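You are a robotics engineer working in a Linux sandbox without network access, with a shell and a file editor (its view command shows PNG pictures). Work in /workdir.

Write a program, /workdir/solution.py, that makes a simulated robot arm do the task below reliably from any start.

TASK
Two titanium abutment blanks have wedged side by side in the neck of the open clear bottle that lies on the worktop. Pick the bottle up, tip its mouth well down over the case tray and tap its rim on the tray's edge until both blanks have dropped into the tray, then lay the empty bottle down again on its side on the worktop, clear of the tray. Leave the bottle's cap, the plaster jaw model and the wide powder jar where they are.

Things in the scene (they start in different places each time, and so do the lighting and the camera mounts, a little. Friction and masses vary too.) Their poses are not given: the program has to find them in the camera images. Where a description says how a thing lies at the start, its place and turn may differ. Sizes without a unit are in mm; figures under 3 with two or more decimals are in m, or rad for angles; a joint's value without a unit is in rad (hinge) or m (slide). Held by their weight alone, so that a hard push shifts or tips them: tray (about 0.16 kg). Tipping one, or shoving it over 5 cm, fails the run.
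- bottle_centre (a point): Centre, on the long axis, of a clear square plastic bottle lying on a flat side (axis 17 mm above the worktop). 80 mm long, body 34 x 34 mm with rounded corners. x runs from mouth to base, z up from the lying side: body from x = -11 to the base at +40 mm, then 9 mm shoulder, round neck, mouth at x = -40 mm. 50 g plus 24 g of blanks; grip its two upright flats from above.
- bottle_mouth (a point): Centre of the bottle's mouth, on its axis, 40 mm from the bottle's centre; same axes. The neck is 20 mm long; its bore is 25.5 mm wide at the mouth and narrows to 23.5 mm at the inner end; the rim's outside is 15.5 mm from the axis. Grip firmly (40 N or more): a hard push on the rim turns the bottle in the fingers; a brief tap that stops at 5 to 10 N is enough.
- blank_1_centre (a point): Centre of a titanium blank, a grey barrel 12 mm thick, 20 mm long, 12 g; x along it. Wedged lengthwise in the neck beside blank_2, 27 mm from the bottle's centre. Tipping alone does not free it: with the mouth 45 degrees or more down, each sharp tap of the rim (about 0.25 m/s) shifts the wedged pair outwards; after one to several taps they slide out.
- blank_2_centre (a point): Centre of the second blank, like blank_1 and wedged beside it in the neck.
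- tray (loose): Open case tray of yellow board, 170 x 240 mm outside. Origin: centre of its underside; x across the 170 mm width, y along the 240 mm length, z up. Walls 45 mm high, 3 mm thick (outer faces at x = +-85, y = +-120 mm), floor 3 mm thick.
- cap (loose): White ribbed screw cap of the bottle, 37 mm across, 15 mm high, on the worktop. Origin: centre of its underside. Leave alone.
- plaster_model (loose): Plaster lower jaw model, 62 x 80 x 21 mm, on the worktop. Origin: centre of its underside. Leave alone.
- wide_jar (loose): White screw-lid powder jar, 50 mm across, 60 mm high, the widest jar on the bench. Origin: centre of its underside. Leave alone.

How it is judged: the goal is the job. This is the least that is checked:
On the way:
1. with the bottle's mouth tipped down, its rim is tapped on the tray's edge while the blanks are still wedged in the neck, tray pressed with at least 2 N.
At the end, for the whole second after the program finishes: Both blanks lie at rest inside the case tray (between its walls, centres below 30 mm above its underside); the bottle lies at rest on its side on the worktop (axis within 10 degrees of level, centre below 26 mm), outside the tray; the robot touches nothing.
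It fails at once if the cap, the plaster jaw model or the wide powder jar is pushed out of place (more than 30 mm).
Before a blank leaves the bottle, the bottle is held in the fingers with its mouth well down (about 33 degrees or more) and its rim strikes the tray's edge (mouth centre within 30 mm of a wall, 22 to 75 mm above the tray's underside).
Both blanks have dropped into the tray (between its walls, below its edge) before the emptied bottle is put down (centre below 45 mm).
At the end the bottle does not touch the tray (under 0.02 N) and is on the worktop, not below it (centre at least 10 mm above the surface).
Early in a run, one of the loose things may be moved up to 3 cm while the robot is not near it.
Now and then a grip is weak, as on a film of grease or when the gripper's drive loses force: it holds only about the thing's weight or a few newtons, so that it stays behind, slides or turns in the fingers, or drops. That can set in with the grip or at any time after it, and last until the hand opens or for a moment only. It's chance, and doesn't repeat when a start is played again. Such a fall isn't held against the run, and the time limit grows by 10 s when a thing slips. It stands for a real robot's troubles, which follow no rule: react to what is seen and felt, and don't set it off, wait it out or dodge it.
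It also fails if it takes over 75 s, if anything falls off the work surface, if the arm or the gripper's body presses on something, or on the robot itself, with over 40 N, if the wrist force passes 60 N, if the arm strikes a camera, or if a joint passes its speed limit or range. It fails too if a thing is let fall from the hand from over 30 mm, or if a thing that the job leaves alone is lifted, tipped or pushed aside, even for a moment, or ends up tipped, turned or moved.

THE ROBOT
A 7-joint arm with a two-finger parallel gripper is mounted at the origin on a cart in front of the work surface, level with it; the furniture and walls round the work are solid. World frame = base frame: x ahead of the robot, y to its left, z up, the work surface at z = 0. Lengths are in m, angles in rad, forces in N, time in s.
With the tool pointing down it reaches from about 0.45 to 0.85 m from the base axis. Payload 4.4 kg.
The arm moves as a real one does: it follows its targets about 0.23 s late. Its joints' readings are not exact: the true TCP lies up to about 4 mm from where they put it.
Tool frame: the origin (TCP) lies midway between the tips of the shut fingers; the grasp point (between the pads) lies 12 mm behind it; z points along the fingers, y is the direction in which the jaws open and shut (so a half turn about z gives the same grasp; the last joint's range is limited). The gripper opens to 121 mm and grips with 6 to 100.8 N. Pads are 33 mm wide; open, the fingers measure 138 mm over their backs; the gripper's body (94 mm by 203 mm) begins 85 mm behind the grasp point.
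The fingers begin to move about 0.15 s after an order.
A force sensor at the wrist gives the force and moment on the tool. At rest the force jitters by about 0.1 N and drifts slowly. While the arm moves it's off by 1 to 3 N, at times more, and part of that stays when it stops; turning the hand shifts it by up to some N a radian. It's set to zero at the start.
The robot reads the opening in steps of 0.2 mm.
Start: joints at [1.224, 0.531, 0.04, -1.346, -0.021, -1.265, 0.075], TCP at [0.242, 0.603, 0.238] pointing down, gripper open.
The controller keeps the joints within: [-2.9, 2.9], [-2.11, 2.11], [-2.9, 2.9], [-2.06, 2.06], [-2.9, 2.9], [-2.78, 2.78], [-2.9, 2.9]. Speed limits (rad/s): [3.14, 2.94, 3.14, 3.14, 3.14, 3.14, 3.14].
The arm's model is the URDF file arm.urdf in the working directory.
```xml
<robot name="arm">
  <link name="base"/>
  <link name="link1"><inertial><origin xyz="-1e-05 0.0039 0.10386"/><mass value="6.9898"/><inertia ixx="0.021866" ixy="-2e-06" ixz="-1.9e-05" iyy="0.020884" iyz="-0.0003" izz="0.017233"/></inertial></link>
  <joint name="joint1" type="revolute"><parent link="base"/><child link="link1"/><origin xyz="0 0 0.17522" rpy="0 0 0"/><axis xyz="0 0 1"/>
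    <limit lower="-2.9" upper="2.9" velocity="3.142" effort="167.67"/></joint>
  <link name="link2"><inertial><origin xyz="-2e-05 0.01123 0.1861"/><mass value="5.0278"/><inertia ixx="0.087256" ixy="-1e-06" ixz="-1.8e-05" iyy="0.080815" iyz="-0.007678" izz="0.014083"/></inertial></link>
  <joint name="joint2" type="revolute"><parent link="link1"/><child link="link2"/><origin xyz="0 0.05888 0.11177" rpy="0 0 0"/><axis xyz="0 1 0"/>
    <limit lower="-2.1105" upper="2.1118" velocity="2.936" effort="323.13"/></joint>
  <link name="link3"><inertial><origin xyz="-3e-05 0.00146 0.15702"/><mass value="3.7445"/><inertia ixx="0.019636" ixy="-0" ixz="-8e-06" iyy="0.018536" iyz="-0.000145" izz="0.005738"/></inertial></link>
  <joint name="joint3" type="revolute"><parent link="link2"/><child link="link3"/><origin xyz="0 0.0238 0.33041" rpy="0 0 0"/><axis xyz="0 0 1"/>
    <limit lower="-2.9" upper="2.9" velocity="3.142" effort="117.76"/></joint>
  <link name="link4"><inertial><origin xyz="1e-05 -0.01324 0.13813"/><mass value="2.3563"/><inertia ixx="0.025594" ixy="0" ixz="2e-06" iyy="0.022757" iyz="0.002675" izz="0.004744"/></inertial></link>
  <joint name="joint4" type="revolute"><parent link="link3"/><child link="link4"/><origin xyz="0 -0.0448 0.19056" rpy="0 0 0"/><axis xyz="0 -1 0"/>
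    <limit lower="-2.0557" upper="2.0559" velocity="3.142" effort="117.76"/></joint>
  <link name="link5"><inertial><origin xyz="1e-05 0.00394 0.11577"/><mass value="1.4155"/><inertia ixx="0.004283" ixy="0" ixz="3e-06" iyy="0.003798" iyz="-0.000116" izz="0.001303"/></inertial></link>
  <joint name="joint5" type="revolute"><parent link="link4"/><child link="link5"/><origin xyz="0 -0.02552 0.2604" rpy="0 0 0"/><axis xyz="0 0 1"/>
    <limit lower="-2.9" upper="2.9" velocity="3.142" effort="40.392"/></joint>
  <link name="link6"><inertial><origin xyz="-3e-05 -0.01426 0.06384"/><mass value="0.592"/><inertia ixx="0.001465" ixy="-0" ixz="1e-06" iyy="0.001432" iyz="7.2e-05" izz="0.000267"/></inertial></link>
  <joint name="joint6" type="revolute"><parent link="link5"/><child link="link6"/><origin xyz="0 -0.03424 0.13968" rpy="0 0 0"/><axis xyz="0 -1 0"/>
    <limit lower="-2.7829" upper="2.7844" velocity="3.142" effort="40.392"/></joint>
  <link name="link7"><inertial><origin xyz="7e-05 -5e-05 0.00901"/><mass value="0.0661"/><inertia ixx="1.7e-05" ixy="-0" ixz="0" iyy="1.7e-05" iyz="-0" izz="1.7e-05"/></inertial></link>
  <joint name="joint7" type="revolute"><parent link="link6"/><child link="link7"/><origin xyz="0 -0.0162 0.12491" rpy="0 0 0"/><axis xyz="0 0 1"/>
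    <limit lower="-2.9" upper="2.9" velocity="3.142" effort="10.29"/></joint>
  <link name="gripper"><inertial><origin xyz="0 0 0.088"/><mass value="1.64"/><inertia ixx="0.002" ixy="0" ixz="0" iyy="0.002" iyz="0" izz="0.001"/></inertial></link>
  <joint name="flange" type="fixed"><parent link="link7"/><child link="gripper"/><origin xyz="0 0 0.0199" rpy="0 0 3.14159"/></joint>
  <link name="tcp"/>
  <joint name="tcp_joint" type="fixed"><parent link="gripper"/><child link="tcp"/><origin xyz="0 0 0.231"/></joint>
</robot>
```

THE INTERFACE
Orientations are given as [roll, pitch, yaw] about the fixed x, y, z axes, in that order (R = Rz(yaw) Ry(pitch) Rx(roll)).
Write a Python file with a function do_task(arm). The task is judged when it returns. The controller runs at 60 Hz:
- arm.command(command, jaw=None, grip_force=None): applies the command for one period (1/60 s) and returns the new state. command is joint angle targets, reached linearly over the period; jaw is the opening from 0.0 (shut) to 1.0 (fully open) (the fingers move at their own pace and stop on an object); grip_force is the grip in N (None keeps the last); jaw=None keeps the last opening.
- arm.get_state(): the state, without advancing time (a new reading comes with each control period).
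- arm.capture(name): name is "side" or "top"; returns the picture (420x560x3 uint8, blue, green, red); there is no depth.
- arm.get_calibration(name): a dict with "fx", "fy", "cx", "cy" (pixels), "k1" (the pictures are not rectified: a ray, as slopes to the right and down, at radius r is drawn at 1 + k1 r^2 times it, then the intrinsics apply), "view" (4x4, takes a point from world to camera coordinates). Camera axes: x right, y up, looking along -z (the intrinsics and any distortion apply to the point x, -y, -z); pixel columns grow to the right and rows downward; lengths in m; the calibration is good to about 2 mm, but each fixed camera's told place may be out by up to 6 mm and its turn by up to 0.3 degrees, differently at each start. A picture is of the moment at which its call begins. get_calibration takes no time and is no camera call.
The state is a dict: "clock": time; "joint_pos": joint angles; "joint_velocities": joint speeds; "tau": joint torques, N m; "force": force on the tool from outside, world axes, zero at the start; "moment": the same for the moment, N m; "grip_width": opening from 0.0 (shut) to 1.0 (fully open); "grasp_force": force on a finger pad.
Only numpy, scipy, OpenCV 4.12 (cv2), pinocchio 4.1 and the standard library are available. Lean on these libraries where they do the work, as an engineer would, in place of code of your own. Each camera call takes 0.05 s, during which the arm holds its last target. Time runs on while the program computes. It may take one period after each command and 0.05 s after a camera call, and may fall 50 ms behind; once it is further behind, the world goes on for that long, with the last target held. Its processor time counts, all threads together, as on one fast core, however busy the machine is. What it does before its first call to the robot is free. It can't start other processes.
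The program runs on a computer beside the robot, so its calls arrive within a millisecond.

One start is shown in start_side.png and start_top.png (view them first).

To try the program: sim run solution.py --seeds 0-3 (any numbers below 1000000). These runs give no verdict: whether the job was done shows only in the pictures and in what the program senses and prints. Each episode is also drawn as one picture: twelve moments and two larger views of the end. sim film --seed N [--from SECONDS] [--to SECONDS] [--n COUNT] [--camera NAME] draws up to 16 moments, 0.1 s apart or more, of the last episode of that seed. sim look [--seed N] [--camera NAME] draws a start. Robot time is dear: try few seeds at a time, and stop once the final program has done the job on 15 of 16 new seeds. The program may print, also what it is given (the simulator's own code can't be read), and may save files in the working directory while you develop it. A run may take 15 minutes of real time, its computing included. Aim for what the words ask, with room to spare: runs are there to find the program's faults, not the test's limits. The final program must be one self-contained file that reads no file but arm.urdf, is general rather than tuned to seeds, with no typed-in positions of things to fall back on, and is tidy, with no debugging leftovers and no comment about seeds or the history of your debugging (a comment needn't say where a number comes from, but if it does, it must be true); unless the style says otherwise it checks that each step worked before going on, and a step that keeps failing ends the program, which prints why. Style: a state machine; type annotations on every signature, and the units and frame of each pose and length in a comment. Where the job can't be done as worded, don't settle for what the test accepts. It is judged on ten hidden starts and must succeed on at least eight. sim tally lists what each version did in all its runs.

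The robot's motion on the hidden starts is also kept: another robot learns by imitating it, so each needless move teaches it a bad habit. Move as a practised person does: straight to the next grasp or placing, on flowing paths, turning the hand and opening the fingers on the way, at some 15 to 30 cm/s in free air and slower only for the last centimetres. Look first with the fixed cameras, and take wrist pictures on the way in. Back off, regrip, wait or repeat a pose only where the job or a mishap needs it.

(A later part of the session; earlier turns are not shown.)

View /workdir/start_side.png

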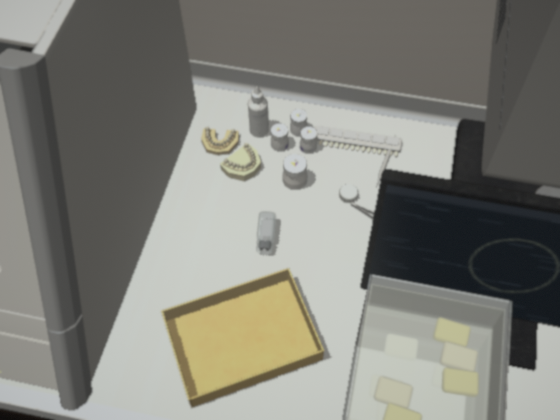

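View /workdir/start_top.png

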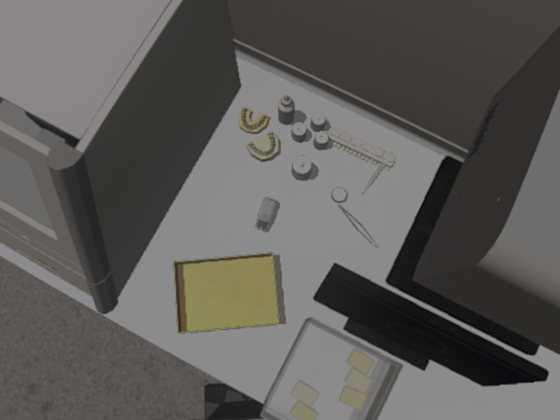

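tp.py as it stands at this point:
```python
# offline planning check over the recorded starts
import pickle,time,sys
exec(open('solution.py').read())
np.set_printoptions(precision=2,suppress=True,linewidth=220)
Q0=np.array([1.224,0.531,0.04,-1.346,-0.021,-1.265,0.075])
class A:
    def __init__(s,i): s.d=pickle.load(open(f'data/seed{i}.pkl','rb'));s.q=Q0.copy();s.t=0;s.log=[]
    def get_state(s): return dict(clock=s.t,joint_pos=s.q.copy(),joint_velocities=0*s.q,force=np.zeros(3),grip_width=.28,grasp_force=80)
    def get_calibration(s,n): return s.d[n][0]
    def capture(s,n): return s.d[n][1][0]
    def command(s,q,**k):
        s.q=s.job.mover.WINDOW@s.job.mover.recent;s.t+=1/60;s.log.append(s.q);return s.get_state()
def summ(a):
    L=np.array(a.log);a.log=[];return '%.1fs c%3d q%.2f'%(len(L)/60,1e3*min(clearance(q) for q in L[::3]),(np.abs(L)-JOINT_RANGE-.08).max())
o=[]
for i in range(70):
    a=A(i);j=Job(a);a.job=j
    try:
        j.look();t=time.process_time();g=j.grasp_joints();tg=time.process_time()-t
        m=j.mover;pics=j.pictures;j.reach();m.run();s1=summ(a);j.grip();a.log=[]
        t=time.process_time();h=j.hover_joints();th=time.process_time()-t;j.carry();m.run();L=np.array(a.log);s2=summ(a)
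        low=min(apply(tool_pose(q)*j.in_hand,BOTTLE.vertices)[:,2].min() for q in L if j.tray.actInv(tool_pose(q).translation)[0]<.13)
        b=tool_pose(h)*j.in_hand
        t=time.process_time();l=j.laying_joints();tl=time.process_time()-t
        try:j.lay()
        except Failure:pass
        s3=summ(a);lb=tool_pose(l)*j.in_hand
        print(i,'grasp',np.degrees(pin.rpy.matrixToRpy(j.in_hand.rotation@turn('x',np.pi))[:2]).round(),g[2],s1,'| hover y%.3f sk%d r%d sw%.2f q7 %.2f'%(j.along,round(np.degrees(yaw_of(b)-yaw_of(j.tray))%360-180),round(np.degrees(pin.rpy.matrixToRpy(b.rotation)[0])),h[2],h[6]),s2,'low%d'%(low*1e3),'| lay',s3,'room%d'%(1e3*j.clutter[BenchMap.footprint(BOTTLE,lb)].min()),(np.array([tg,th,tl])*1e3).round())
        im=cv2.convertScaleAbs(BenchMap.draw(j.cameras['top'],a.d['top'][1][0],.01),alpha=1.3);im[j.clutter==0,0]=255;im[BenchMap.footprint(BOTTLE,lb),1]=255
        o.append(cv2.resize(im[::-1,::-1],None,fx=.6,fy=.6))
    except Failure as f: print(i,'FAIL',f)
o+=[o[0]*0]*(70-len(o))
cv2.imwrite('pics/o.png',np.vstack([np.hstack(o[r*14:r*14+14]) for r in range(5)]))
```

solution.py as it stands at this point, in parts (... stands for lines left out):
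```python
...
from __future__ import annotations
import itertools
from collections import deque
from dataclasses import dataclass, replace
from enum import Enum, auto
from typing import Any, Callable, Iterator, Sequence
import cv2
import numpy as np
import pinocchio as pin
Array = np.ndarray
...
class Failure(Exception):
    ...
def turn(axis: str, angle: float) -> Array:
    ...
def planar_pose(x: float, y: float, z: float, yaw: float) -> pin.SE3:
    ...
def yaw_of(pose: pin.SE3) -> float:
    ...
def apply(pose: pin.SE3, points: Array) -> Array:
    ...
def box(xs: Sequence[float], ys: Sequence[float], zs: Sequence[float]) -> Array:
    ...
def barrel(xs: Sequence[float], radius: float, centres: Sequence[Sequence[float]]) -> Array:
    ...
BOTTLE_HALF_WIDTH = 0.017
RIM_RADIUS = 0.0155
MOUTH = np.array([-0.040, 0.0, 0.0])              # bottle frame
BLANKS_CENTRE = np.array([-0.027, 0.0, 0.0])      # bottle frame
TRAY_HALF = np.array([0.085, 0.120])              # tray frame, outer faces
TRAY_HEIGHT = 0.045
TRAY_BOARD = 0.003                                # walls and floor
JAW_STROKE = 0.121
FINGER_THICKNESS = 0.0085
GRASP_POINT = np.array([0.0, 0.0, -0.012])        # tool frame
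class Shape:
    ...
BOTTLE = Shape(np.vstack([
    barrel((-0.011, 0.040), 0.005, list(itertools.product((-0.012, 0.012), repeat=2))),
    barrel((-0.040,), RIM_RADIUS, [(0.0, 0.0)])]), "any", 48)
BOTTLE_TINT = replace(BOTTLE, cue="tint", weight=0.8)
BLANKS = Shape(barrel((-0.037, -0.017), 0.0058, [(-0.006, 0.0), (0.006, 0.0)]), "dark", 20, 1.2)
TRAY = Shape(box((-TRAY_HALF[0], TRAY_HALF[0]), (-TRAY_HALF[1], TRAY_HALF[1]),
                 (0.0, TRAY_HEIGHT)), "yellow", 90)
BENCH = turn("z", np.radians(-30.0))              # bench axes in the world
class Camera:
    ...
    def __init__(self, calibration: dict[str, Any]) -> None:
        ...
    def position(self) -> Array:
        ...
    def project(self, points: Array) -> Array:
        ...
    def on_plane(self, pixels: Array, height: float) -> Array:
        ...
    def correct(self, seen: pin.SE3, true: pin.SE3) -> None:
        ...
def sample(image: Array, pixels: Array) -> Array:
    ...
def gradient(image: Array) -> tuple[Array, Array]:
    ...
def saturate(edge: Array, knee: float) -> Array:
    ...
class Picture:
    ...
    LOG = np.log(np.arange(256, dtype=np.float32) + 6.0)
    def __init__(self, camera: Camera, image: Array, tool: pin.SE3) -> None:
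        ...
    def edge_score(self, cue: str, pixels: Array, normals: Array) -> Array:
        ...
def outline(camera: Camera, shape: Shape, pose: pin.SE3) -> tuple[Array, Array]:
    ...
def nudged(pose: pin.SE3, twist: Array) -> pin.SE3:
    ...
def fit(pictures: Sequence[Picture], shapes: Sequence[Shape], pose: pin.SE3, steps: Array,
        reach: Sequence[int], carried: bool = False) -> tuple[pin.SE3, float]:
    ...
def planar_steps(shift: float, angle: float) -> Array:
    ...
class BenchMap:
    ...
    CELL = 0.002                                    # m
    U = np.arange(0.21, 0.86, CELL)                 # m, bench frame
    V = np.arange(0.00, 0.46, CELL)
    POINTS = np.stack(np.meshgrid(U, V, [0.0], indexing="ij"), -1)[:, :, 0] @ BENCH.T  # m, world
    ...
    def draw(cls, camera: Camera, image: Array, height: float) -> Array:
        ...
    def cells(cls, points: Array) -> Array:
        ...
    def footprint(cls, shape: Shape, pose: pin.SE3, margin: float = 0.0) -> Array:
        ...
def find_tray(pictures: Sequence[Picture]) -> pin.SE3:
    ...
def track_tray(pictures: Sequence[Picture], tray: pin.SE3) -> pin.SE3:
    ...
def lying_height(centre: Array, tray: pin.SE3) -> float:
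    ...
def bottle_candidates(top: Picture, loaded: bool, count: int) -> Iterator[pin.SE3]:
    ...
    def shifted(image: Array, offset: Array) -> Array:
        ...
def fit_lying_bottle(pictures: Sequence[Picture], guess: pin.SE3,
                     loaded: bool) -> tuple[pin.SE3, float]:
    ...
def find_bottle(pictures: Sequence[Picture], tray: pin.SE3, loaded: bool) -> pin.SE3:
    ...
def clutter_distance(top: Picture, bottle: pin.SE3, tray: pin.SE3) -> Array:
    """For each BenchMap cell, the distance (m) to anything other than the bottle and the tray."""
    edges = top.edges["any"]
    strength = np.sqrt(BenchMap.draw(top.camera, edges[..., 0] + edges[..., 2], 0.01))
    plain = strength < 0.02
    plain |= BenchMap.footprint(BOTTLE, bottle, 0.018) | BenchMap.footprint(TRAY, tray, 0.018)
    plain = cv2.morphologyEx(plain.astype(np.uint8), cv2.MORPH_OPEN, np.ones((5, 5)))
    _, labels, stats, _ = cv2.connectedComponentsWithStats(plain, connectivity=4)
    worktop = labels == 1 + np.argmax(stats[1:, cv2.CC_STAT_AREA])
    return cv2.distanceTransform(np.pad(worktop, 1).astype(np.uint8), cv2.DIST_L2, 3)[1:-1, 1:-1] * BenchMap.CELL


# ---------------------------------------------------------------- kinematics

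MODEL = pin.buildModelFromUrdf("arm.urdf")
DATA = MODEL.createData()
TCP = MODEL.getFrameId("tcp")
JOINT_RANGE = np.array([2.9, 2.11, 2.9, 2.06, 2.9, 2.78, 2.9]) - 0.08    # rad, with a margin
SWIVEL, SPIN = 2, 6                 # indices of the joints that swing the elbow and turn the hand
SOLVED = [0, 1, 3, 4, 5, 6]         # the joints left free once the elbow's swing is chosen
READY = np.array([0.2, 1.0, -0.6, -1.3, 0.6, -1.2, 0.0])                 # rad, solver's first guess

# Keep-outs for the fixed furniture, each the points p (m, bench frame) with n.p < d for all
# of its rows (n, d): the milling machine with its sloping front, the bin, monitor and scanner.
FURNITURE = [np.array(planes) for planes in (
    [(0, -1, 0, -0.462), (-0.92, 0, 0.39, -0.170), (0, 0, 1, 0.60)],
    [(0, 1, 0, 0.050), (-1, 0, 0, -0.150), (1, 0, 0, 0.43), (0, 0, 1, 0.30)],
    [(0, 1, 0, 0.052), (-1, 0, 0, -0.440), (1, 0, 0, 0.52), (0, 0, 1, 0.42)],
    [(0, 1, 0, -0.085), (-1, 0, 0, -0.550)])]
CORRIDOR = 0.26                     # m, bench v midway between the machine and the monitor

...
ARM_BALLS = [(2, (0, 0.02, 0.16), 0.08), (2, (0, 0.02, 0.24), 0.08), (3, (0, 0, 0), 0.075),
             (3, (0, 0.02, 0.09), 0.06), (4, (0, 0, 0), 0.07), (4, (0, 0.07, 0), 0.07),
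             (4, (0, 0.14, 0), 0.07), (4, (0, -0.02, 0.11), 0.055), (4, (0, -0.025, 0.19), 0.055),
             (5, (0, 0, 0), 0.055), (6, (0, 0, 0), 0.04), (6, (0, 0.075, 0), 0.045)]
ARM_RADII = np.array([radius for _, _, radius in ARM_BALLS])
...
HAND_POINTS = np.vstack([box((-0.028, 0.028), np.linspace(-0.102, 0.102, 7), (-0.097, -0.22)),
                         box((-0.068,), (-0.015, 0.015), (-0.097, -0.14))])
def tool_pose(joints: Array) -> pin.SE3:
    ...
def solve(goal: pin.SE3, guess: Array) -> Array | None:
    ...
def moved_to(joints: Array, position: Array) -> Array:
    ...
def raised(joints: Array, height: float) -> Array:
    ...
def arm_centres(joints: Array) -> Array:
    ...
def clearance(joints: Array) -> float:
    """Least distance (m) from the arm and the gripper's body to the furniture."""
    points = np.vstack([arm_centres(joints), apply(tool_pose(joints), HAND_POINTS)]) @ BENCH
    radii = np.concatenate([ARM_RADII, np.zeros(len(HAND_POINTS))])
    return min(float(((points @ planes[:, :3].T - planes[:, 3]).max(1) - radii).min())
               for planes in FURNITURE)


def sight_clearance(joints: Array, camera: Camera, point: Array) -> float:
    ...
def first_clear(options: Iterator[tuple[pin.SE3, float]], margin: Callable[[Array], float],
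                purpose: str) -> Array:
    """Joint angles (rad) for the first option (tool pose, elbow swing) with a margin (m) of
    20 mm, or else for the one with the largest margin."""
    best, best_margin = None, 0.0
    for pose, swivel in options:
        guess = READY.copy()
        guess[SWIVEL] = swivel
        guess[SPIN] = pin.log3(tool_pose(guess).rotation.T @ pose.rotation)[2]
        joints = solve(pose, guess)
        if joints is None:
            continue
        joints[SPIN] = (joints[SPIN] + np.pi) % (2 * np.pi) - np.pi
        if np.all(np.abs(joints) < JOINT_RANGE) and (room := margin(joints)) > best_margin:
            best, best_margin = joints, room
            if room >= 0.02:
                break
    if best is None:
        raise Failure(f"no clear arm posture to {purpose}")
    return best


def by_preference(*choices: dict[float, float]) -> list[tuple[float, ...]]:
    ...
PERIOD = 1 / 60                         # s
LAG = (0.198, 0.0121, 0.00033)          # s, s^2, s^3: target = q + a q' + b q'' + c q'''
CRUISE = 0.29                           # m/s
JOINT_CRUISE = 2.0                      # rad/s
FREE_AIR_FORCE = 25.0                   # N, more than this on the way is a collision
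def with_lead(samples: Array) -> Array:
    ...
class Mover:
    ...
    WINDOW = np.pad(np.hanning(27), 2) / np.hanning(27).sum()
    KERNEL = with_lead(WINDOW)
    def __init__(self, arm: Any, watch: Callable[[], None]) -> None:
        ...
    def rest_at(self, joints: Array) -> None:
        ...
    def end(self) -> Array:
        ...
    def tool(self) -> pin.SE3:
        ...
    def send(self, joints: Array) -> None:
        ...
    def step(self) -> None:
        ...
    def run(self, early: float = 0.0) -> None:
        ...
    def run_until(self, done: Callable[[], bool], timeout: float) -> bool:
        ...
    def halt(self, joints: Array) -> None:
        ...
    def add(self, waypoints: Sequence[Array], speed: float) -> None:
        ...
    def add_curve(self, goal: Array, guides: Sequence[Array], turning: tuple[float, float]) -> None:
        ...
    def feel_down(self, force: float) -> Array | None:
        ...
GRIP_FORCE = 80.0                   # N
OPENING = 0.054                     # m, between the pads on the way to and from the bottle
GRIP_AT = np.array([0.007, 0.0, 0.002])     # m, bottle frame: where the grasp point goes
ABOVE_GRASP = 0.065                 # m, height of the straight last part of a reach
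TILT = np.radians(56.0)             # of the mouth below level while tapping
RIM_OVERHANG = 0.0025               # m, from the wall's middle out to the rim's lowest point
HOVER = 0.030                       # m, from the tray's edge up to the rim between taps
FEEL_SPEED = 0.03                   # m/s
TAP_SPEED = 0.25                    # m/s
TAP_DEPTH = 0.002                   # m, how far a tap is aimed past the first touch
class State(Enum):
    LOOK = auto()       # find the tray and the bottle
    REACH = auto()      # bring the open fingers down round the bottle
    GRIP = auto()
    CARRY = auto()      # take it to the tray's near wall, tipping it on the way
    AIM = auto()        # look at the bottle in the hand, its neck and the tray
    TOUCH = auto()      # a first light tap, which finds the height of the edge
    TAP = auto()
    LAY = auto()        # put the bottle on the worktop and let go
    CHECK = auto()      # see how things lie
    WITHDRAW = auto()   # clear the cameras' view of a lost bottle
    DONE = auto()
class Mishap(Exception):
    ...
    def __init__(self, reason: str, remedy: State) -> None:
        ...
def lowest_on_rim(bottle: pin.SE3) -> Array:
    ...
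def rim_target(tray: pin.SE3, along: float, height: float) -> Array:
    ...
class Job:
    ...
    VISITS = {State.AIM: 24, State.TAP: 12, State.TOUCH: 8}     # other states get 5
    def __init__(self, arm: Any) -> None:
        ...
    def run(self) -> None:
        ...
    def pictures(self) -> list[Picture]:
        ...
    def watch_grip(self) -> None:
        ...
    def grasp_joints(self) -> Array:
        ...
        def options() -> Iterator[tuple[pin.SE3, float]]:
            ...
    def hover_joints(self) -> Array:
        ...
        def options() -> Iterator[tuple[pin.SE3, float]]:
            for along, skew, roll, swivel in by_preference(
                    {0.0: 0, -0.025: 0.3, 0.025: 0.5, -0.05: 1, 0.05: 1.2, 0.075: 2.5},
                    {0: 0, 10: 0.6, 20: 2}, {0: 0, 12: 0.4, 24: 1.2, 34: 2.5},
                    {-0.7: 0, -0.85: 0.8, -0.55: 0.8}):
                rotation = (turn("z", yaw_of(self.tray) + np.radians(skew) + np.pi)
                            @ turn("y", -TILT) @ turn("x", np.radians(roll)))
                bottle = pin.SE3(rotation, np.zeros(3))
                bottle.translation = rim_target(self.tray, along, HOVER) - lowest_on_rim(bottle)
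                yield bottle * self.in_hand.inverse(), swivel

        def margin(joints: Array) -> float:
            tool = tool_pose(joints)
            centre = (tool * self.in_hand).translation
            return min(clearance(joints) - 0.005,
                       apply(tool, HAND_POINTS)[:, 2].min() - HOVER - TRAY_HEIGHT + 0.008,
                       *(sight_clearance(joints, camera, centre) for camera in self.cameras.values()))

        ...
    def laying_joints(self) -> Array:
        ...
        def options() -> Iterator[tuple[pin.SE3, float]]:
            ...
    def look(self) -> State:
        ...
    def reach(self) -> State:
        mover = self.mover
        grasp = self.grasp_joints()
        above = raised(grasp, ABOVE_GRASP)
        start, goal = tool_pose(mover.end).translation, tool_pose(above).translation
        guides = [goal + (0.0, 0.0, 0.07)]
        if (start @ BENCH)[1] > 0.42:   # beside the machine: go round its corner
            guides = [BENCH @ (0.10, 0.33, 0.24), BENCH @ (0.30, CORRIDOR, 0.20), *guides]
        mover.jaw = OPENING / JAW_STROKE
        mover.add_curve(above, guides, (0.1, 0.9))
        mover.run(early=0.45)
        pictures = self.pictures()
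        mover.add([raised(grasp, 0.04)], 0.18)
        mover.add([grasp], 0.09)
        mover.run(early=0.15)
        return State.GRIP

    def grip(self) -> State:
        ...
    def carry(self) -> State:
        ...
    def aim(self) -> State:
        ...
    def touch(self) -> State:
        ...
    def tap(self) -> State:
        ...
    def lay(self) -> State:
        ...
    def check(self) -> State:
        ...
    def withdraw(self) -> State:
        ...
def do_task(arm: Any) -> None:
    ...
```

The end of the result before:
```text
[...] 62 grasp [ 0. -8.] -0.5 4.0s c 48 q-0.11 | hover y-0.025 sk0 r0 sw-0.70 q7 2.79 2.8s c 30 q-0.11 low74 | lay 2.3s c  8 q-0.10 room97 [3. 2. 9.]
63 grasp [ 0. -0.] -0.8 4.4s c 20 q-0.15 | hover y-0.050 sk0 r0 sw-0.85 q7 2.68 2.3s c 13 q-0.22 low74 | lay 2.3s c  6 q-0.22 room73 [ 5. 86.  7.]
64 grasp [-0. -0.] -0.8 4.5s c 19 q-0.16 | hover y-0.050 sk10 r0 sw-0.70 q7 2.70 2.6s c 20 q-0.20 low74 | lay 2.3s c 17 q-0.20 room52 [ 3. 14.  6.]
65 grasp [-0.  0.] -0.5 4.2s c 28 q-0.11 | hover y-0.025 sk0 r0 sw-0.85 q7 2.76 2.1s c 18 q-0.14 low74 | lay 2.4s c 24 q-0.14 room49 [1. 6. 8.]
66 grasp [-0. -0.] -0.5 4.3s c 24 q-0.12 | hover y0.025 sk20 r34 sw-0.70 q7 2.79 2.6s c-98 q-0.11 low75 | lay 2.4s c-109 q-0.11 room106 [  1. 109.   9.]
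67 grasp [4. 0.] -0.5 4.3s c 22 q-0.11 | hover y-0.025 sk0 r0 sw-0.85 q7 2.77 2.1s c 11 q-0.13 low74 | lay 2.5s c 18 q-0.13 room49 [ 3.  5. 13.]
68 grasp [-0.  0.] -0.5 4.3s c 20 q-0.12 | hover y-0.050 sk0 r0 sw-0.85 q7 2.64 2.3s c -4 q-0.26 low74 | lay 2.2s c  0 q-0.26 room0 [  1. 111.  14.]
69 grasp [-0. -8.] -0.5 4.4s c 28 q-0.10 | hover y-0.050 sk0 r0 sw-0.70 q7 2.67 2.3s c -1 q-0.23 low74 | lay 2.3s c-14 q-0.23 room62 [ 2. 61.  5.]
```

```bash
cd /workdir; cat > dbg.py <<'E'
exec(open('tp.py').read().split('o=[]')[0])
def lim(q):
    P=np.vstack([arm_centres(q),apply(tool_pose(q),HAND_POINTS)])@BENCH;r=np.r_[ARM_RADII,np.zeros(len(HAND_POINTS))]
    D=np.array([(P@p[:,:3].T-p[:,3]).max(1)-r for p in FURNITURE]);o,b=np.unravel_index(D.argmin(),D.shape);return '%s/%d %d'%(('mach','bin','mon','scan')[o],b,D.min()*1e3)
if __name__=='__main__':
  for i in (4,9,11,0):
    a=A(i);j=Job(a);a.job=j;j.look()
    for sw in(-.8,-.5,-.2):
        g=READY.copy();g[2]=sw;q=solve(j.bottle*pin.SE3(turn('x',np.pi),np.array([.007,0,-.01])),g);print(i,sw,q,lim(q))
    j.in_hand=pin.SE3(turn('x',np.pi),np.array([.007,0,-.01])).inverse()
    if i in(9,11):
     for roll in(0,-10,-20,-30):
      for along in(-.05,0,.04):
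       s=''
       for sw in (-.85,-.65):
        for skew in (0,):
            b=pin.SE3(turn("z", yaw_of(j.tray) + np.radians(skew) + np.pi)@turn("y", -TILT) @ turn("x", np.radians(roll)),np.zeros(3));b.translation=rim_target(j.tray,along,HOVER)-lowest_on_rim(b)
            g=READY.copy();g[2]=sw;g[6]=2.7;q=solve(b*j.in_hand.inverse(),g)
            s+='| %.2f q7 %.2f q4 %.2f %s sight %s low %d'%(sw,q[6],q[3],lim(q),[round(1e3*sight_clearance(q,c,b.translation)) for c in j.cameras.values()],1e3*(apply(tool_pose(q),HAND_POINTS)[:,2].min()-.075))
       print(roll,along,s)
E
python dbg.py
```

```text
4 -0.8 [ 0.17  1.11 -0.8  -1.24  0.8  -1.11 -0.3 ] mach/6 12
4 -0.5 [ 0.07  0.98 -0.5  -1.3   0.5  -0.98 -0.12] bin/0 9
4 -0.2 [-0.07  0.88 -0.2  -1.37  0.2  -0.91  0.08] bin/0 8
9 -0.8 [ 0.28  1.14 -0.8  -1.16  0.8  -1.14 -0.97] mach/11 29
9 -0.5 [ 0.19  1.02 -0.5  -1.22  0.5  -1.03 -0.81] bin/0 18
9 -0.2 [ 0.06  0.92 -0.2  -1.29  0.19 -0.95 -0.62] bin/0 7
0 -0.05 | -0.85 q7 2.60 q4 -1.46 mach/11 -8 sight [89, 186] low 39| -0.65 q7 2.76 q4 -1.49 mach/11 -10 sight [69, 172] low 39
0 0 | -0.85 q7 2.67 q4 -1.45 mach/11 -51 sight [76, 176] low 39| -0.65 q7 2.81 q4 -1.47 mach/11 -52 sight [56, 161] low 39
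0 0.04 | -0.85 q7 2.72 q4 -1.43 mach/11 -86 sight [67, 168] low 39| -0.65 q7 2.86 q4 -1.45 mach/11 -86 sight [48, 152] low 39
-10 -0.05 | -0.85 q7 2.57 q4 -1.46 mach/7 23 sight [68, 159] low 37| -0.65 q7 2.72 q4 -1.49 bin/0 40 sight [48, 142] low 37
-10 0 | -0.85 q7 2.63 q4 -1.46 mach/11 0 sight [54, 148] low 37| -0.65 q7 2.78 q4 -1.49 mach/11 -1 sight [35, 133] low 37
-10 0.04 | -0.85 q7 2.69 q4 -1.45 mach/11 -35 sight [46, 140] low 37| -0.65 q7 2.83 q4 -1.48 mach/11 -35 sight [27, 125] low 37
-20 -0.05 | -0.85 q7 2.53 q4 -1.46 bin/0 33 sight [46, 129] low 34| -0.65 q7 2.68 q4 -1.49 bin/0 25 sight [27, 113] low 34
-20 0 | -0.85 q7 2.59 q4 -1.48 mach/7 30 sight [33, 120] low 34| -0.65 q7 2.73 q4 -1.51 bin/0 37 sight [14, 104] low 34
-20 0.04 | -0.85 q7 2.65 q4 -1.49 mach/7 14 sight [26, 113] low 34| -0.65 q7 2.78 q4 -1.51 mach/11 20 sight [7, 98] low 34
-30 -0.05 | -0.85 q7 2.49 q4 -1.48 mach/6 5 sight [26, 100] low 29| -0.65 q7 2.64 q4 -1.51 mon/27 17 sight [6, 83] low 29
-30 0 | -0.85 q7 2.55 q4 -1.51 bin/0 33 sight [13, 91] low 29| -0.65 q7 2.69 q4 -1.54 bin/0 24 sight [-6, 76] low 29
-30 0.04 | -0.85 q7 2.60 q4 -1.53 mach/7 40 sight [6, 85] low 29| -0.65 q7 2.73 q4 -1.55 bin/0 33 sight [-12, 71] low 29
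11 -0.8 [ 0.09  1.11 -0.8  -1.24  0.8  -1.11 -0.34] mach/6 -16
11 -0.5 [-0.01  0.98 -0.5  -1.3   0.5  -0.98 -0.16] bin/0 4
11 -0.2 [-0.15  0.88 -0.2  -1.38  0.2  -0.91  0.04] bin/0 8
0 -0.05 | -0.85 q7 2.48 q4 -1.23 mon/26 12 sight [135, 201] low 39| -0.65 q7 2.62 q4 -1.26 mon/26 12 sight [116, 181] low 39
0 0 | -0.85 q7 2.53 q4 -1.25 mach/11 7 sight [120, 198] low 39| -0.65 q7 2.67 q4 -1.28 mach/11 5 sight [101, 178] low 39
0 0.04 | -0.85 q7 2.57 q4 -1.26 mach/11 -25 sight [108, 195] low 39| -0.65 q7 2.71 q4 -1.29 mach/11 -26 sight [89, 175] low 39
-10 -0.05 | -0.85 q7 2.47 q4 -1.18 mach/6 -25 sight [113, 172] low 37| -0.65 q7 2.60 q4 -1.21 mon/26 -8 sight [95, 149] low 37
-10 0 | -0.85 q7 2.52 q4 -1.22 mach/4 10 sight [98, 170] low 37| -0.65 q7 2.65 q4 -1.25 mach/5 24 sight [80, 146] low 37
-10 0.04 | -0.85 q7 2.56 q4 -1.24 mach/11 23 sight [87, 166] low 37| -0.65 q7 2.69 q4 -1.27 mach/11 21 sight [69, 144] low 37
-20 -0.05 | -0.85 q7 2.46 q4 -1.14 mach/6 -30 sight [92, 142] low 34| -0.65 q7 2.59 q4 -1.17 mon/26 -18 sight [74, 121] low 34
-20 0 | -0.85 q7 2.50 q4 -1.20 mach/6 -30 sight [78, 141] low 34| -0.65 q7 2.63 q4 -1.23 mach/6 -9 sight [60, 119] low 34
-20 0.04 | -0.85 q7 2.54 q4 -1.23 mach/6 0 sight [67, 138] low 34| -0.65 q7 2.67 q4 -1.26 mach/5 13 sight [48, 117] low 34
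-30 -0.05 | -0.85 q7 2.46 q4 -1.12 mon/26 -29 sight [70, 118] low 29| -0.65 q7 2.58 q4 -1.15 mon/26 -29 sight [50, 90] low 29
-30 0 | -0.85 q7 2.50 q4 -1.19 mach/6 -29 sight [57, 117] low 29| -0.65 q7 2.62 q4 -1.22 mach/6 -12 sight [37, 91] low 29
-30 0.04 | -0.85 q7 2.53 q4 -1.24 mach/6 -40 sight [47, 115] low 29| -0.65 q7 2.66 q4 -1.26 mach/6 -19 sight [26, 90] low 29
0 -0.8 [ 0.33  1.13 -0.8  -1.19  0.8  -1.13 -0.8 ] mach/11 4
0 -0.5 [ 0.24  1.   -0.5  -1.25  0.5  -1.01 -0.63] mach/11 6
0 -0.2 [ 0.11  0.9  -0.2  -1.32  0.2  -0.93 -0.44] mach/11 11
```

```bash
cd /workdir; python - <<'E'
s=open('part_b.py').read()
s=s.replace('''    return min(float(((points @ planes[:, :3].T - planes[:, 3]).max(1) - radii).min())
               for planes in FURNITURE)''','''    outside = (np.maximum(points @ planes[:, :3].T - planes[:, 3], 0.0) for planes in FURNITURE)
    return min(float((np.linalg.norm(gaps, axis=1) - radii).min()) for gaps in outside)''')
s=s.replace('''        guess[SPIN] = pin.log3(tool_pose(guess).rotation.T @ pose.rotation)[2]
''','''        left = tool_pose(guess).rotation.T @ pose.rotation
        guess[SPIN] = np.arctan2(left[1, 0] - left[0, 1], left[0, 0] + left[1, 1])
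''')
s=s.replace('''{0: 0, 10: 0.6, 20: 2}, {0: 0, 12: 0.4, 24: 1.2, 34: 2.5},''','''{0: 0, 10: 0.6, 20: 2}, {0: 0.1, -8: 0, -16: 0.2, -24: 0.6},''')
s=s.replace("min(clearance(joints) - 0.005,","min(clearance(joints) - 0.015,")
s=s.replace("BENCH @ (0.10, 0.33, 0.24), BENCH @ (0.30, CORRIDOR, 0.20)","BENCH @ (0.17, 0.40, 0.24), BENCH @ (0.33, CORRIDOR, 0.20)")
s=s.replace("(-0.92, 0, 0.39, -0.170)","(-0.93, 0, 0.37, -0.170)")
open('part_b.py','w').write(s)
s=open('tp.py').read()
s=s.replace("return '%.1fs c%3d q%.2f'%(len(L)/60,1e3*min(clearance(q) for q in L[::3]),","k=np.argmin([clearance(q) for q in L[::3]])*3;return '%.1fs %s@%.1f q%.2f'%(len(L)/60,lim(L[k]),k/len(L),")
s=s.replace("def summ",'''def lim(q):
    P=np.vstack([arm_centres(q),apply(tool_pose(q),HAND_POINTS)])@BENCH;r=np.r_[ARM_RADII,np.zeros(len(HAND_POINTS))]
    D=np.array([np.linalg.norm(np.maximum(P@p[:,:3].T-p[:,3],0),axis=1)-r for p in FURNITURE]);o,b=np.unravel_index(D.argmin(),D.shape);return '%s/%d %d'%(('mach','bin','mon','scan')[o],b,D.min()*1e3)
def summ''')
open('tp.py','w').write(s)
E
cat part_a.py part_b.py > solution.py; python tp.py
```

View /workdir/pics/o.png

```text
0 grasp [-4. -0.] -0.5 4.2s mach/11 13@0.6 q-0.24 | hover y-0.050 sk0 r-8 sw-0.85 q7 2.79 2.5s mach/11 20@0.4 q-0.11 low75 | lay 2.4s mach/11 32@0.4 q-0.09 room97 [ 3. 12.  5.]
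1 grasp [-4. -8.] -0.5 4.1s mach/26 22@0.9 q-0.21 | hover y0.000 sk0 r-16 sw-0.70 q7 2.64 2.3s mach/11 21@0.5 q-0.26 low75 | lay 2.4s mach/11 1@0.4 q-0.22 room122 [4. 1. 6.]
2 grasp [-0.  8.] -0.5 4.3s mach/11 2@0.6 q-0.25 | hover y0.000 sk0 r-8 sw-0.85 q7 2.82 2.1s mach/11 24@0.0 q-0.08 low75 | lay 2.3s mach/7 72@0.1 q-0.08 room52 [1. 2. 5.]
3 grasp [-0.  0.] -0.5 4.2s mach/11 38@0.6 q-0.21 | hover y0.000 sk0 r-8 sw-0.70 q7 2.70 2.0s bin/26 35@1.0 q-0.20 low75 | lay 2.3s bin/26 35@0.0 q-0.19 room90 [1. 1. 5.]
4 grasp [-0. -0.] -0.5 4.4s mach/38 43@0.3 q-0.20 | hover y-0.025 sk0 r-8 sw-0.85 q7 2.80 2.2s mach/6 40@0.9 q-0.10 low75 | lay 2.4s mach/6 31@0.1 q-0.09 room94 [1. 4. 5.]
5 grasp [-0.  0.] -0.5 4.3s mach/38 51@0.3 q-0.19 | hover y0.000 sk0 r-8 sw-0.85 q7 2.76 2.1s mach/11 33@0.8 q-0.14 low75 | lay 2.4s mach/11 32@0.3 q-0.14 room118 [1. 4. 6.]
6 grasp [-0. -0.] -0.5 4.3s mach/38 26@0.4 q-0.20 | hover y-0.025 sk0 r-8 sw-0.70 q7 2.80 2.7s mach/6 42@1.0 q-0.10 low75 | lay 2.3s mach/6 37@0.1 q-0.09 room92 [1. 1. 5.]
7 grasp [-0. -0.] -0.5 4.2s mach/38 28@0.4 q-0.21 | hover y-0.000 sk10 r-16 sw-0.70 q7 2.81 2.5s mach/11 27@0.7 q-0.09 low75 | lay 2.4s mach/6 21@0.2 q-0.08 room57 [1. 2. 5.]
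8 grasp [-0.  0.] -0.5 4.3s mach/38 44@0.3 q-0.19 | hover y0.000 sk0 r-16 sw-0.70 q7 2.68 2.2s mach/11 50@0.7 q-0.22 low75 | lay 2.4s mach/11 40@0.3 q-0.22 room124 [1. 1. 5.]
9 grasp [-0. -0.] -0.5 4.3s mach/11 23@0.6 q-0.22 | hover y-0.025 sk0 r-16 sw-0.70 q7 2.69 2.5s mach/11 18@0.5 q-0.21 low75 | lay 2.4s mach/11 38@0.3 q-0.21 room57 [1. 2. 6.]
10 grasp [-0. -0.] -0.5 4.3s mach/38 40@0.3 q-0.21 | hover y0.000 sk0 r-8 sw-0.70 q7 2.74 2.2s mach/11 32@0.6 q-0.16 low75 | lay 2.4s mach/11 33@0.3 q-0.16 room62 [1. 1. 5.]
11 grasp [-0. -0.] -0.5 4.5s mach/38 45@0.3 q-0.18 | hover y0.000 sk0 r-8 sw-0.55 q7 2.72 2.2s mon/26 36@1.0 q-0.18 low57 | lay 2.4s mach/6 22@0.2 q-0.18 room39 [1. 6. 7.]
12 grasp [ 0. -0.] -0.5 4.4s mon/24 35@0.7 q-0.17 | hover y-0.000 sk0 r-8 sw-0.85 q7 2.79 2.2s mon/24 35@0.3 q-0.11 low75 | lay 2.4s mach/7 40@0.1 q-0.11 room84 [1. 3. 5.]
13 grasp [ 0. -0.] -0.5 4.1s mach/26 30@0.5 q-0.21 | hover y-0.000 sk10 r-16 sw-0.70 q7 2.78 1.9s mach/11 22@0.6 q-0.12 low75 | lay 2.4s mach/11 40@0.1 q-0.11 room46 [1. 3. 5.]
14 grasp [-0. -0.] -0.5 4.3s mach/38 44@0.3 q-0.20 | hover y0.000 sk0 r-8 sw-0.70 q7 2.67 2.2s mach/11 33@0.6 q-0.23 low75 | lay 2.3s mach/11 29@0.3 q-0.23 room51 [1. 1. 6.]
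15 grasp [ 0. -0.] -0.5 4.4s mach/38 45@0.3 q-0.18 | hover y-0.000 sk10 r-8 sw-0.70 q7 2.79 2.2s mon/24 50@0.3 q-0.11 low75 | lay 2.4s mach/11 44@0.3 q-0.11 room100 [1. 2. 5.]
16 grasp [ 0. -0.] -0.5 4.4s mach/38 28@0.3 q-0.20 | hover y-0.025 sk20 r-24 sw-0.55 q7 2.75 2.6s mach/6 24@0.9 q-0.15 low75 | lay 2.4s mach/6 12@0.2 q-0.15 room62 [ 1. 54.  5.]
17 grasp [-0.  0.] -0.5 4.2s mach/38 34@0.4 q-0.19 | hover y0.000 sk0 r-16 sw-0.70 q7 2.79 2.5s mach/6 38@1.0 q-0.11 low75 | lay 2.4s mach/6 30@0.1 q-0.10 room57 [1. 1. 5.]
18 grasp [-0.  0.] -0.5 4.2s mach/11 26@0.6 q-0.21 | hover y-0.050 sk10 r-8 sw-0.70 q7 2.81 2.4s mach/11 16@0.5 q-0.09 low75 | lay 2.4s mach/11 32@0.2 q-0.09 room82 [ 1. 10.  5.]
19 grasp [-0.  0.] -0.5 4.2s mach/11 26@0.6 q-0.21 | hover y-0.000 sk10 r-8 sw-0.70 q7 2.79 2.4s mach/11 22@0.5 q-0.11 low75 | lay 2.3s mach/11 41@0.3 q-0.10 room104 [1. 2. 5.]
20 grasp [ 0. -0.] -0.5 4.4s mach/38 23@0.4 q-0.20 | hover y0.000 sk0 r-8 sw-0.70 q7 2.74 2.8s mach/6 35@0.9 q-0.16 low75 | lay 2.5s mach/6 13@0.2 q-0.16 room49 [1. 1. 6.]
21 grasp [-0.  0.] -0.5 4.2s mach/11 26@0.6 q-0.21 | hover y-0.025 sk0 r0 sw-0.85 q7 2.78 2.1s mach/11 10@0.5 q-0.12 low75 | lay 2.4s mach/11 32@0.3 q-0.11 room139 [1. 7. 6.]
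22 grasp [0. 0.] -0.5 3.9s mach/11 24@0.9 q-0.20 | hover y0.000 sk0 r-16 sw-0.70 q7 2.73 2.6s mach/11 18@0.4 q-0.17 low75 | lay 2.4s mach/11 43@0.3 q-0.16 room111 [1. 2. 6.]
23 grasp [-0.  0.] -0.2 4.3s mach/11 23@0.9 q-0.18 | hover y0.000 sk10 r-8 sw-0.70 q7 2.79 2.2s mach/11 -1@0.5 q-0.11 low75 | lay 2.5s mon/26 39@0.4 q-0.11 room46 [1. 2. 6.]
24 grasp [ 0. -0.] -0.5 4.0s mach/11 34@0.6 q-0.20 | hover y0.000 sk0 r-16 sw-0.70 q7 2.63 2.1s mach/11 23@0.5 q-0.27 low75 | lay 2.4s mach/11 41@0.3 q-0.26 room48 [1. 2. 6.]
25 grasp [-0. -0.] -0.5 4.3s mach/38 31@0.3 q-0.20 | hover y0.000 sk0 r-8 sw-0.70 q7 2.82 2.6s mach/11 42@0.7 q-0.08 low75 | lay 2.4s mach/11 4@0.4 q-0.07 room32 [ 1.  1. 14.]
26 grasp [-0.  0.] -0.5 4.2s mach/38 44@0.3 q-0.19 | hover y0.000 sk0 r-16 sw-0.70 q7 2.73 2.1s mach/11 34@0.7 q-0.17 low75 | lay 2.4s mach/11 31@0.3 q-0.17 room71 [1. 1. 5.]
27 grasp [ 0. -0.] -0.5 4.0s mach/11 30@0.9 q-0.21 | hover y-0.025 sk0 r-8 sw-0.70 q7 2.80 2.1s mach/11 25@0.4 q-0.10 low75 | lay 2.3s mach/11 51@0.3 q-0.10 room79 [1. 1. 6.]
28 grasp [-4.  0.] -0.5 4.1s mach/11 26@0.6 q-0.22 | hover y-0.050 sk0 r-16 sw-0.70 q7 2.67 2.1s mach/11 22@0.5 q-0.23 low75 | lay 2.4s mach/11 18@0.3 q-0.22 room102 [ 1. 11.  6.]
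29 grasp [-0. -0.] -0.5 4.3s mach/38 40@0.3 q-0.19 | hover y-0.050 sk0 r-8 sw-0.70 q7 2.81 2.3s mach/11 59@0.6 q-0.09 low75 | lay 2.4s mach/11 52@0.4 q-0.08 room108 [1. 6. 6.]
30 grasp [-0.  0.] -0.5 4.2s mach/11 41@0.6 q-0.20 | hover y0.000 sk0 r-16 sw-0.70 q7 2.75 2.0s mach/11 40@0.6 q-0.15 low75 | lay 2.4s mach/6 46@0.2 q-0.15 room64 [1. 2. 5.]
31 grasp [-0.  0.] -0.5 4.3s mach/38 30@0.3 q-0.21 | hover y-0.050 sk20 r-16 sw-0.70 q7 2.73 2.4s mach/11 23@0.6 q-0.17 low75 | lay 2.3s mach/11 33@0.2 q-0.16 room78 [ 1. 27.  5.]
32 FAIL no clear arm posture to tap the bottle
33 grasp [-0.  0.] -0.5 4.3s mach/38 38@0.3 q-0.19 | hover y-0.000 sk0 r-16 sw-0.85 q7 2.78 2.4s mach/6 38@0.9 q-0.12 low75 | lay 2.4s mach/11 28@0.4 q-0.10 room67 [1. 4. 5.]
34 grasp [-0. -0.] -0.5 4.2s mach/38 24@0.4 q-0.21 | hover y0.000 sk0 r-16 sw-0.70 q7 2.73 2.6s mach/11 32@0.5 q-0.17 low75 | lay 2.4s mach/6 29@0.2 q-0.16 room68 [1. 3. 5.]
35 grasp [-0.  0.] -0.5 4.2s mach/11 30@0.6 q-0.21 | hover y0.000 sk0 r-8 sw-0.70 q7 2.77 2.4s mach/11 33@0.4 q-0.13 low75 | lay 2.3s mach/6 32@0.1 q-0.12 room91 [1. 1. 5.]
36 grasp [-0.  0.] -0.5 4.3s mach/11 30@0.6 q-0.21 | hover y-0.025 sk0 r-16 sw-0.70 q7 2.63 2.0s mach/11 23@0.5 q-0.27 low75 | lay 2.4s mach/11 34@0.3 q-0.26 room95 [1. 3. 5.]
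37 grasp [ 0. -0.] -0.5 4.4s mon/24 48@0.7 q-0.18 | hover y0.000 sk0 r-16 sw-0.70 q7 2.71 2.1s mach/11 50@0.8 q-0.19 low75 | lay 2.4s mach/11 41@0.3 q-0.18 room100 [1. 2. 5.]
38 grasp [ 0. -0.] -0.5 4.5s mach/38 42@0.3 q-0.18 | hover y0.000 sk0 r-16 sw-0.70 q7 2.77 2.4s mach/11 37@0.8 q-0.13 low75 | lay 2.4s mach/11 35@0.2 q-0.13 room87 [1. 1. 5.]
39 grasp [ 0. -0.] -0.5 4.0s mach/11 31@0.6 q-0.21 | hover y-0.000 sk10 r-16 sw-0.70 q7 2.76 2.0s mach/11 21@0.5 q-0.14 low75 | lay 2.4s mach/11 37@0.2 q-0.14 room87 [1. 5. 8.]
40 grasp [-0. -0.] -0.5 4.2s mach/38 28@0.4 q-0.20 | hover y0.000 sk0 r-16 sw-0.70 q7 2.75 2.6s mach/11 50@0.6 q-0.15 low75 | lay 2.4s mach/11 51@0.4 q-0.15 room76 [1. 2. 5.]
41 grasp [ 0. -0.] -0.5 4.4s mach/38 33@0.3 q-0.20 | hover y0.000 sk0 r-16 sw-0.55 q7 2.81 2.5s mach/6 27@0.9 q-0.09 low74 | lay 2.4s mach/6 11@0.2 q-0.09 room75 [  1. 105.   6.]
42 grasp [-0. -0.] -0.5 4.4s mach/38 39@0.3 q-0.20 | hover y-0.025 sk10 r-16 sw-0.70 q7 2.73 2.3s mach/11 41@0.8 q-0.17 low75 | lay 2.4s mach/6 25@0.2 q-0.17 room47 [ 1. 10.  7.]
43 grasp [0. 0.] -0.5 4.3s mach/38 45@0.3 q-0.18 | hover y0.000 sk0 r-16 sw-0.70 q7 2.64 2.2s bin/26 45@1.0 q-0.26 low66 | lay 2.4s mach/6 41@0.1 q-0.25 room70 [1. 1. 5.]
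44 grasp [-0.  0.] -0.5 4.2s mach/11 28@0.6 q-0.21 | hover y0.000 sk0 r-16 sw-0.70 q7 2.64 2.1s mach/11 14@0.6 q-0.26 low75 | lay 2.6s mach/6 30@0.3 q-0.26 room13 [1. 1. 5.]
45 grasp [-0. -0.] -0.5 4.2s mach/11 24@0.6 q-0.22 | hover y0.000 sk0 r-16 sw-0.70 q7 2.69 2.5s mach/11 14@0.5 q-0.21 low75 | lay 2.5s mon/26 25@0.3 q-0.21 room44 [1. 1. 5.]
46 grasp [-0. -0.] -0.5 4.4s mach/38 25@0.3 q-0.21 | hover y0.000 sk0 r0 sw-0.70 q7 2.71 2.6s mach/11 18@0.6 q-0.19 low74 | lay 2.3s mach/11 17@0.2 q-0.19 room51 [ 1. 72.  5.]
47 grasp [-0. -0.] -0.5 4.2s mach/38 30@0.4 q-0.19 | hover y-0.000 sk10 r-8 sw-0.70 q7 2.78 2.6s mach/11 48@0.7 q-0.12 low75 | lay 2.4s mach/11 42@0.3 q-0.12 room67 [1. 3. 5.]
48 grasp [-0. -0.] -0.5 4.2s mach/38 32@0.4 q-0.21 | hover y0.000 sk0 r-16 sw-0.70 q7 2.70 2.4s mach/11 33@0.5 q-0.20 low75 | lay 2.4s mach/11 44@0.3 q-0.19 room90 [1. 1. 5.]
49 grasp [-0. -0.] -0.5 4.4s mach/38 37@0.3 q-0.20 | hover y-0.025 sk0 r-8 sw-0.85 q7 2.77 2.4s mach/11 35@0.7 q-0.13 low75 | lay 2.4s mach/11 39@0.3 q-0.12 room89 [1. 5. 6.]
50 grasp [-0.  0.] -0.5 4.2s mach/38 32@0.4 q-0.20 | hover y0.000 sk0 r-16 sw-0.70 q7 2.63 2.4s mach/11 22@0.6 q-0.27 low75 | lay 2.4s mach/11 10@0.3 q-0.26 room57 [1. 1. 5.]
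51 grasp [-0. -0.] -0.5 4.4s mach/38 39@0.3 q-0.19 | hover y0.000 sk0 r-8 sw-0.70 q7 2.71 2.3s mach/11 40@0.7 q-0.19 low75 | lay 2.4s mach/11 33@0.3 q-0.18 room97 [1. 1. 5.]
52 grasp [ 0. -0.] -0.5 4.1s mach/11 33@0.6 q-0.21 | hover y-0.050 sk10 r-8 sw-0.70 q7 2.81 1.9s mach/11 30@0.5 q-0.09 low75 | lay 2.5s mach/6 17@0.2 q-0.09 room39 [1. 9. 5.]
53 grasp [-0. -0.] -0.5 4.2s mach/11 22@0.6 q-0.22 | hover y-0.025 sk0 r-16 sw-0.70 q7 2.65 2.4s mach/11 10@0.5 q-0.25 low75 | lay 2.4s mach/11 28@0.2 q-0.24 room62 [1. 2. 5.]
54 grasp [-0.  0.] -0.5 4.4s mach/38 50@0.3 q-0.19 | hover y0.050 sk0 r-16 sw-0.70 q7 2.80 2.0s mach/6 36@0.9 q-0.10 low75 | lay 2.5s mach/6 10@0.2 q-0.10 room59 [ 1. 14.  9.]
55 grasp [0. 0.] -0.5 4.0s mach/38 23@0.4 q-0.21 | hover y-0.000 sk0 r-8 sw-0.85 q7 2.77 2.7s mach/11 16@0.4 q-0.13 low75 | lay 2.4s mach/6 23@0.2 q-0.12 room48 [1. 3. 5.]
56 grasp [-0. -0.] -0.5 4.3s mach/38 40@0.3 q-0.20 | hover y0.000 sk0 r-16 sw-0.70 q7 2.72 2.2s mach/11 37@0.6 q-0.18 low75 | lay 2.1s mach/11 41@0.3 q-0.18 room27 [1. 1. 5.]
57 grasp [-0.  0.] -0.5 4.1s mach/11 39@0.6 q-0.20 | hover y0.000 sk0 r-8 sw-0.70 q7 2.76 2.0s mach/11 33@0.5 q-0.14 low75 | lay 2.3s mach/6 29@0.1 q-0.14 room63 [1. 1. 5.]
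58 grasp [ 0. -0.] -0.5 4.4s mach/38 44@0.3 q-0.19 | hover y-0.000 sk0 r-8 sw-0.85 q7 2.79 2.3s mach/7 35@0.9 q-0.11 low75 | lay 2.4s mach/7 34@0.1 q-0.10 room88 [1. 3. 5.]
59 grasp [0. 0.] -0.5 4.3s mach/38 29@0.4 q-0.16 | hover y0.000 sk0 r-16 sw-0.70 q7 2.81 2.9s mon/24 35@0.4 q-0.09 low62 | lay 2.4s mach/6 27@0.1 q-0.08 room63 [1. 1. 5.]
60 grasp [ 0. -0.] -0.5 4.3s mach/38 25@0.4 q-0.19 | hover y-0.025 sk0 r-16 sw-0.70 q7 2.63 2.7s mach/11 31@0.8 q-0.27 low75 | lay 2.4s mach/11 8@0.3 q-0.26 room44 [1. 4. 6.]
61 grasp [-0. -0.] -0.5 4.4s mach/38 42@0.3 q-0.21 | hover y-0.000 sk0 r-8 sw-0.85 q7 2.81 2.2s mach/11 34@0.7 q-0.09 low75 | lay 2.5s mach/6 11@0.2 q-0.09 room49 [1. 4. 7.]
62 grasp [ 0. -8.] -0.5 3.9s mach/38 20@0.4 q-0.21 | hover y-0.025 sk0 r0 sw-0.70 q7 2.79 2.8s mach/11 35@0.7 q-0.11 low74 | lay 2.3s mach/11 8@0.3 q-0.10 room97 [2. 2. 6.]
63 grasp [-0. -0.] -0.5 4.3s mach/38 42@0.3 q-0.19 | hover y0.000 sk0 r-16 sw-0.70 q7 2.80 2.2s mach/11 51@0.8 q-0.10 low75 | lay 2.4s mach/6 39@0.2 q-0.10 room73 [1. 1. 5.]
64 grasp [ 0. -0.] -0.5 4.4s mach/38 29@0.3 q-0.20 | hover y-0.025 sk10 r-8 sw-0.55 q7 2.81 2.6s mach/6 30@0.9 q-0.09 low75 | lay 2.3s mach/6 18@0.2 q-0.09 room52 [ 1. 60.  4.]
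65 grasp [-0.  0.] -0.5 4.2s mach/11 40@0.6 q-0.20 | hover y-0.000 sk0 r-8 sw-0.85 q7 2.77 2.1s mach/11 31@0.6 q-0.13 low75 | lay 2.4s mach/6 28@0.2 q-0.13 room49 [1. 3. 5.]
66 grasp [-0. -0.] -0.5 4.2s mach/38 24@0.4 q-0.21 | hover y0.000 sk0 r-16 sw-0.70 q7 2.68 2.6s mach/11 21@0.6 q-0.22 low75 | lay 2.4s mach/11 32@0.3 q-0.22 room106 [1. 2. 6.]
67 grasp [-0. -0.] -0.5 4.2s mach/11 43@0.6 q-0.20 | hover y-0.000 sk0 r-8 sw-0.85 q7 2.79 2.2s mach/11 28@0.7 q-0.11 low75 | lay 2.5s mon/26 23@0.4 q-0.11 room48 [1. 4. 8.]
68 grasp [-0.  0.] -0.5 4.3s mach/11 28@0.6 q-0.21 | hover y0.025 sk0 r-16 sw-0.70 q7 2.81 2.4s mach/11 19@0.7 q-0.09 low75 | lay 2.5s mach/6 2@0.2 q-0.09 room28 [ 1. 62.  4.]
69 grasp [-0.  0.] -0.5 4.3s mach/11 22@0.6 q-0.22 | hover y0.000 sk0 r-16 sw-0.70 q7 2.70 2.2s mach/11 18@0.4 q-0.20 low75 | lay 2.4s mach/6 41@0.2 q-0.20 room62 [1. 2. 6.]
```

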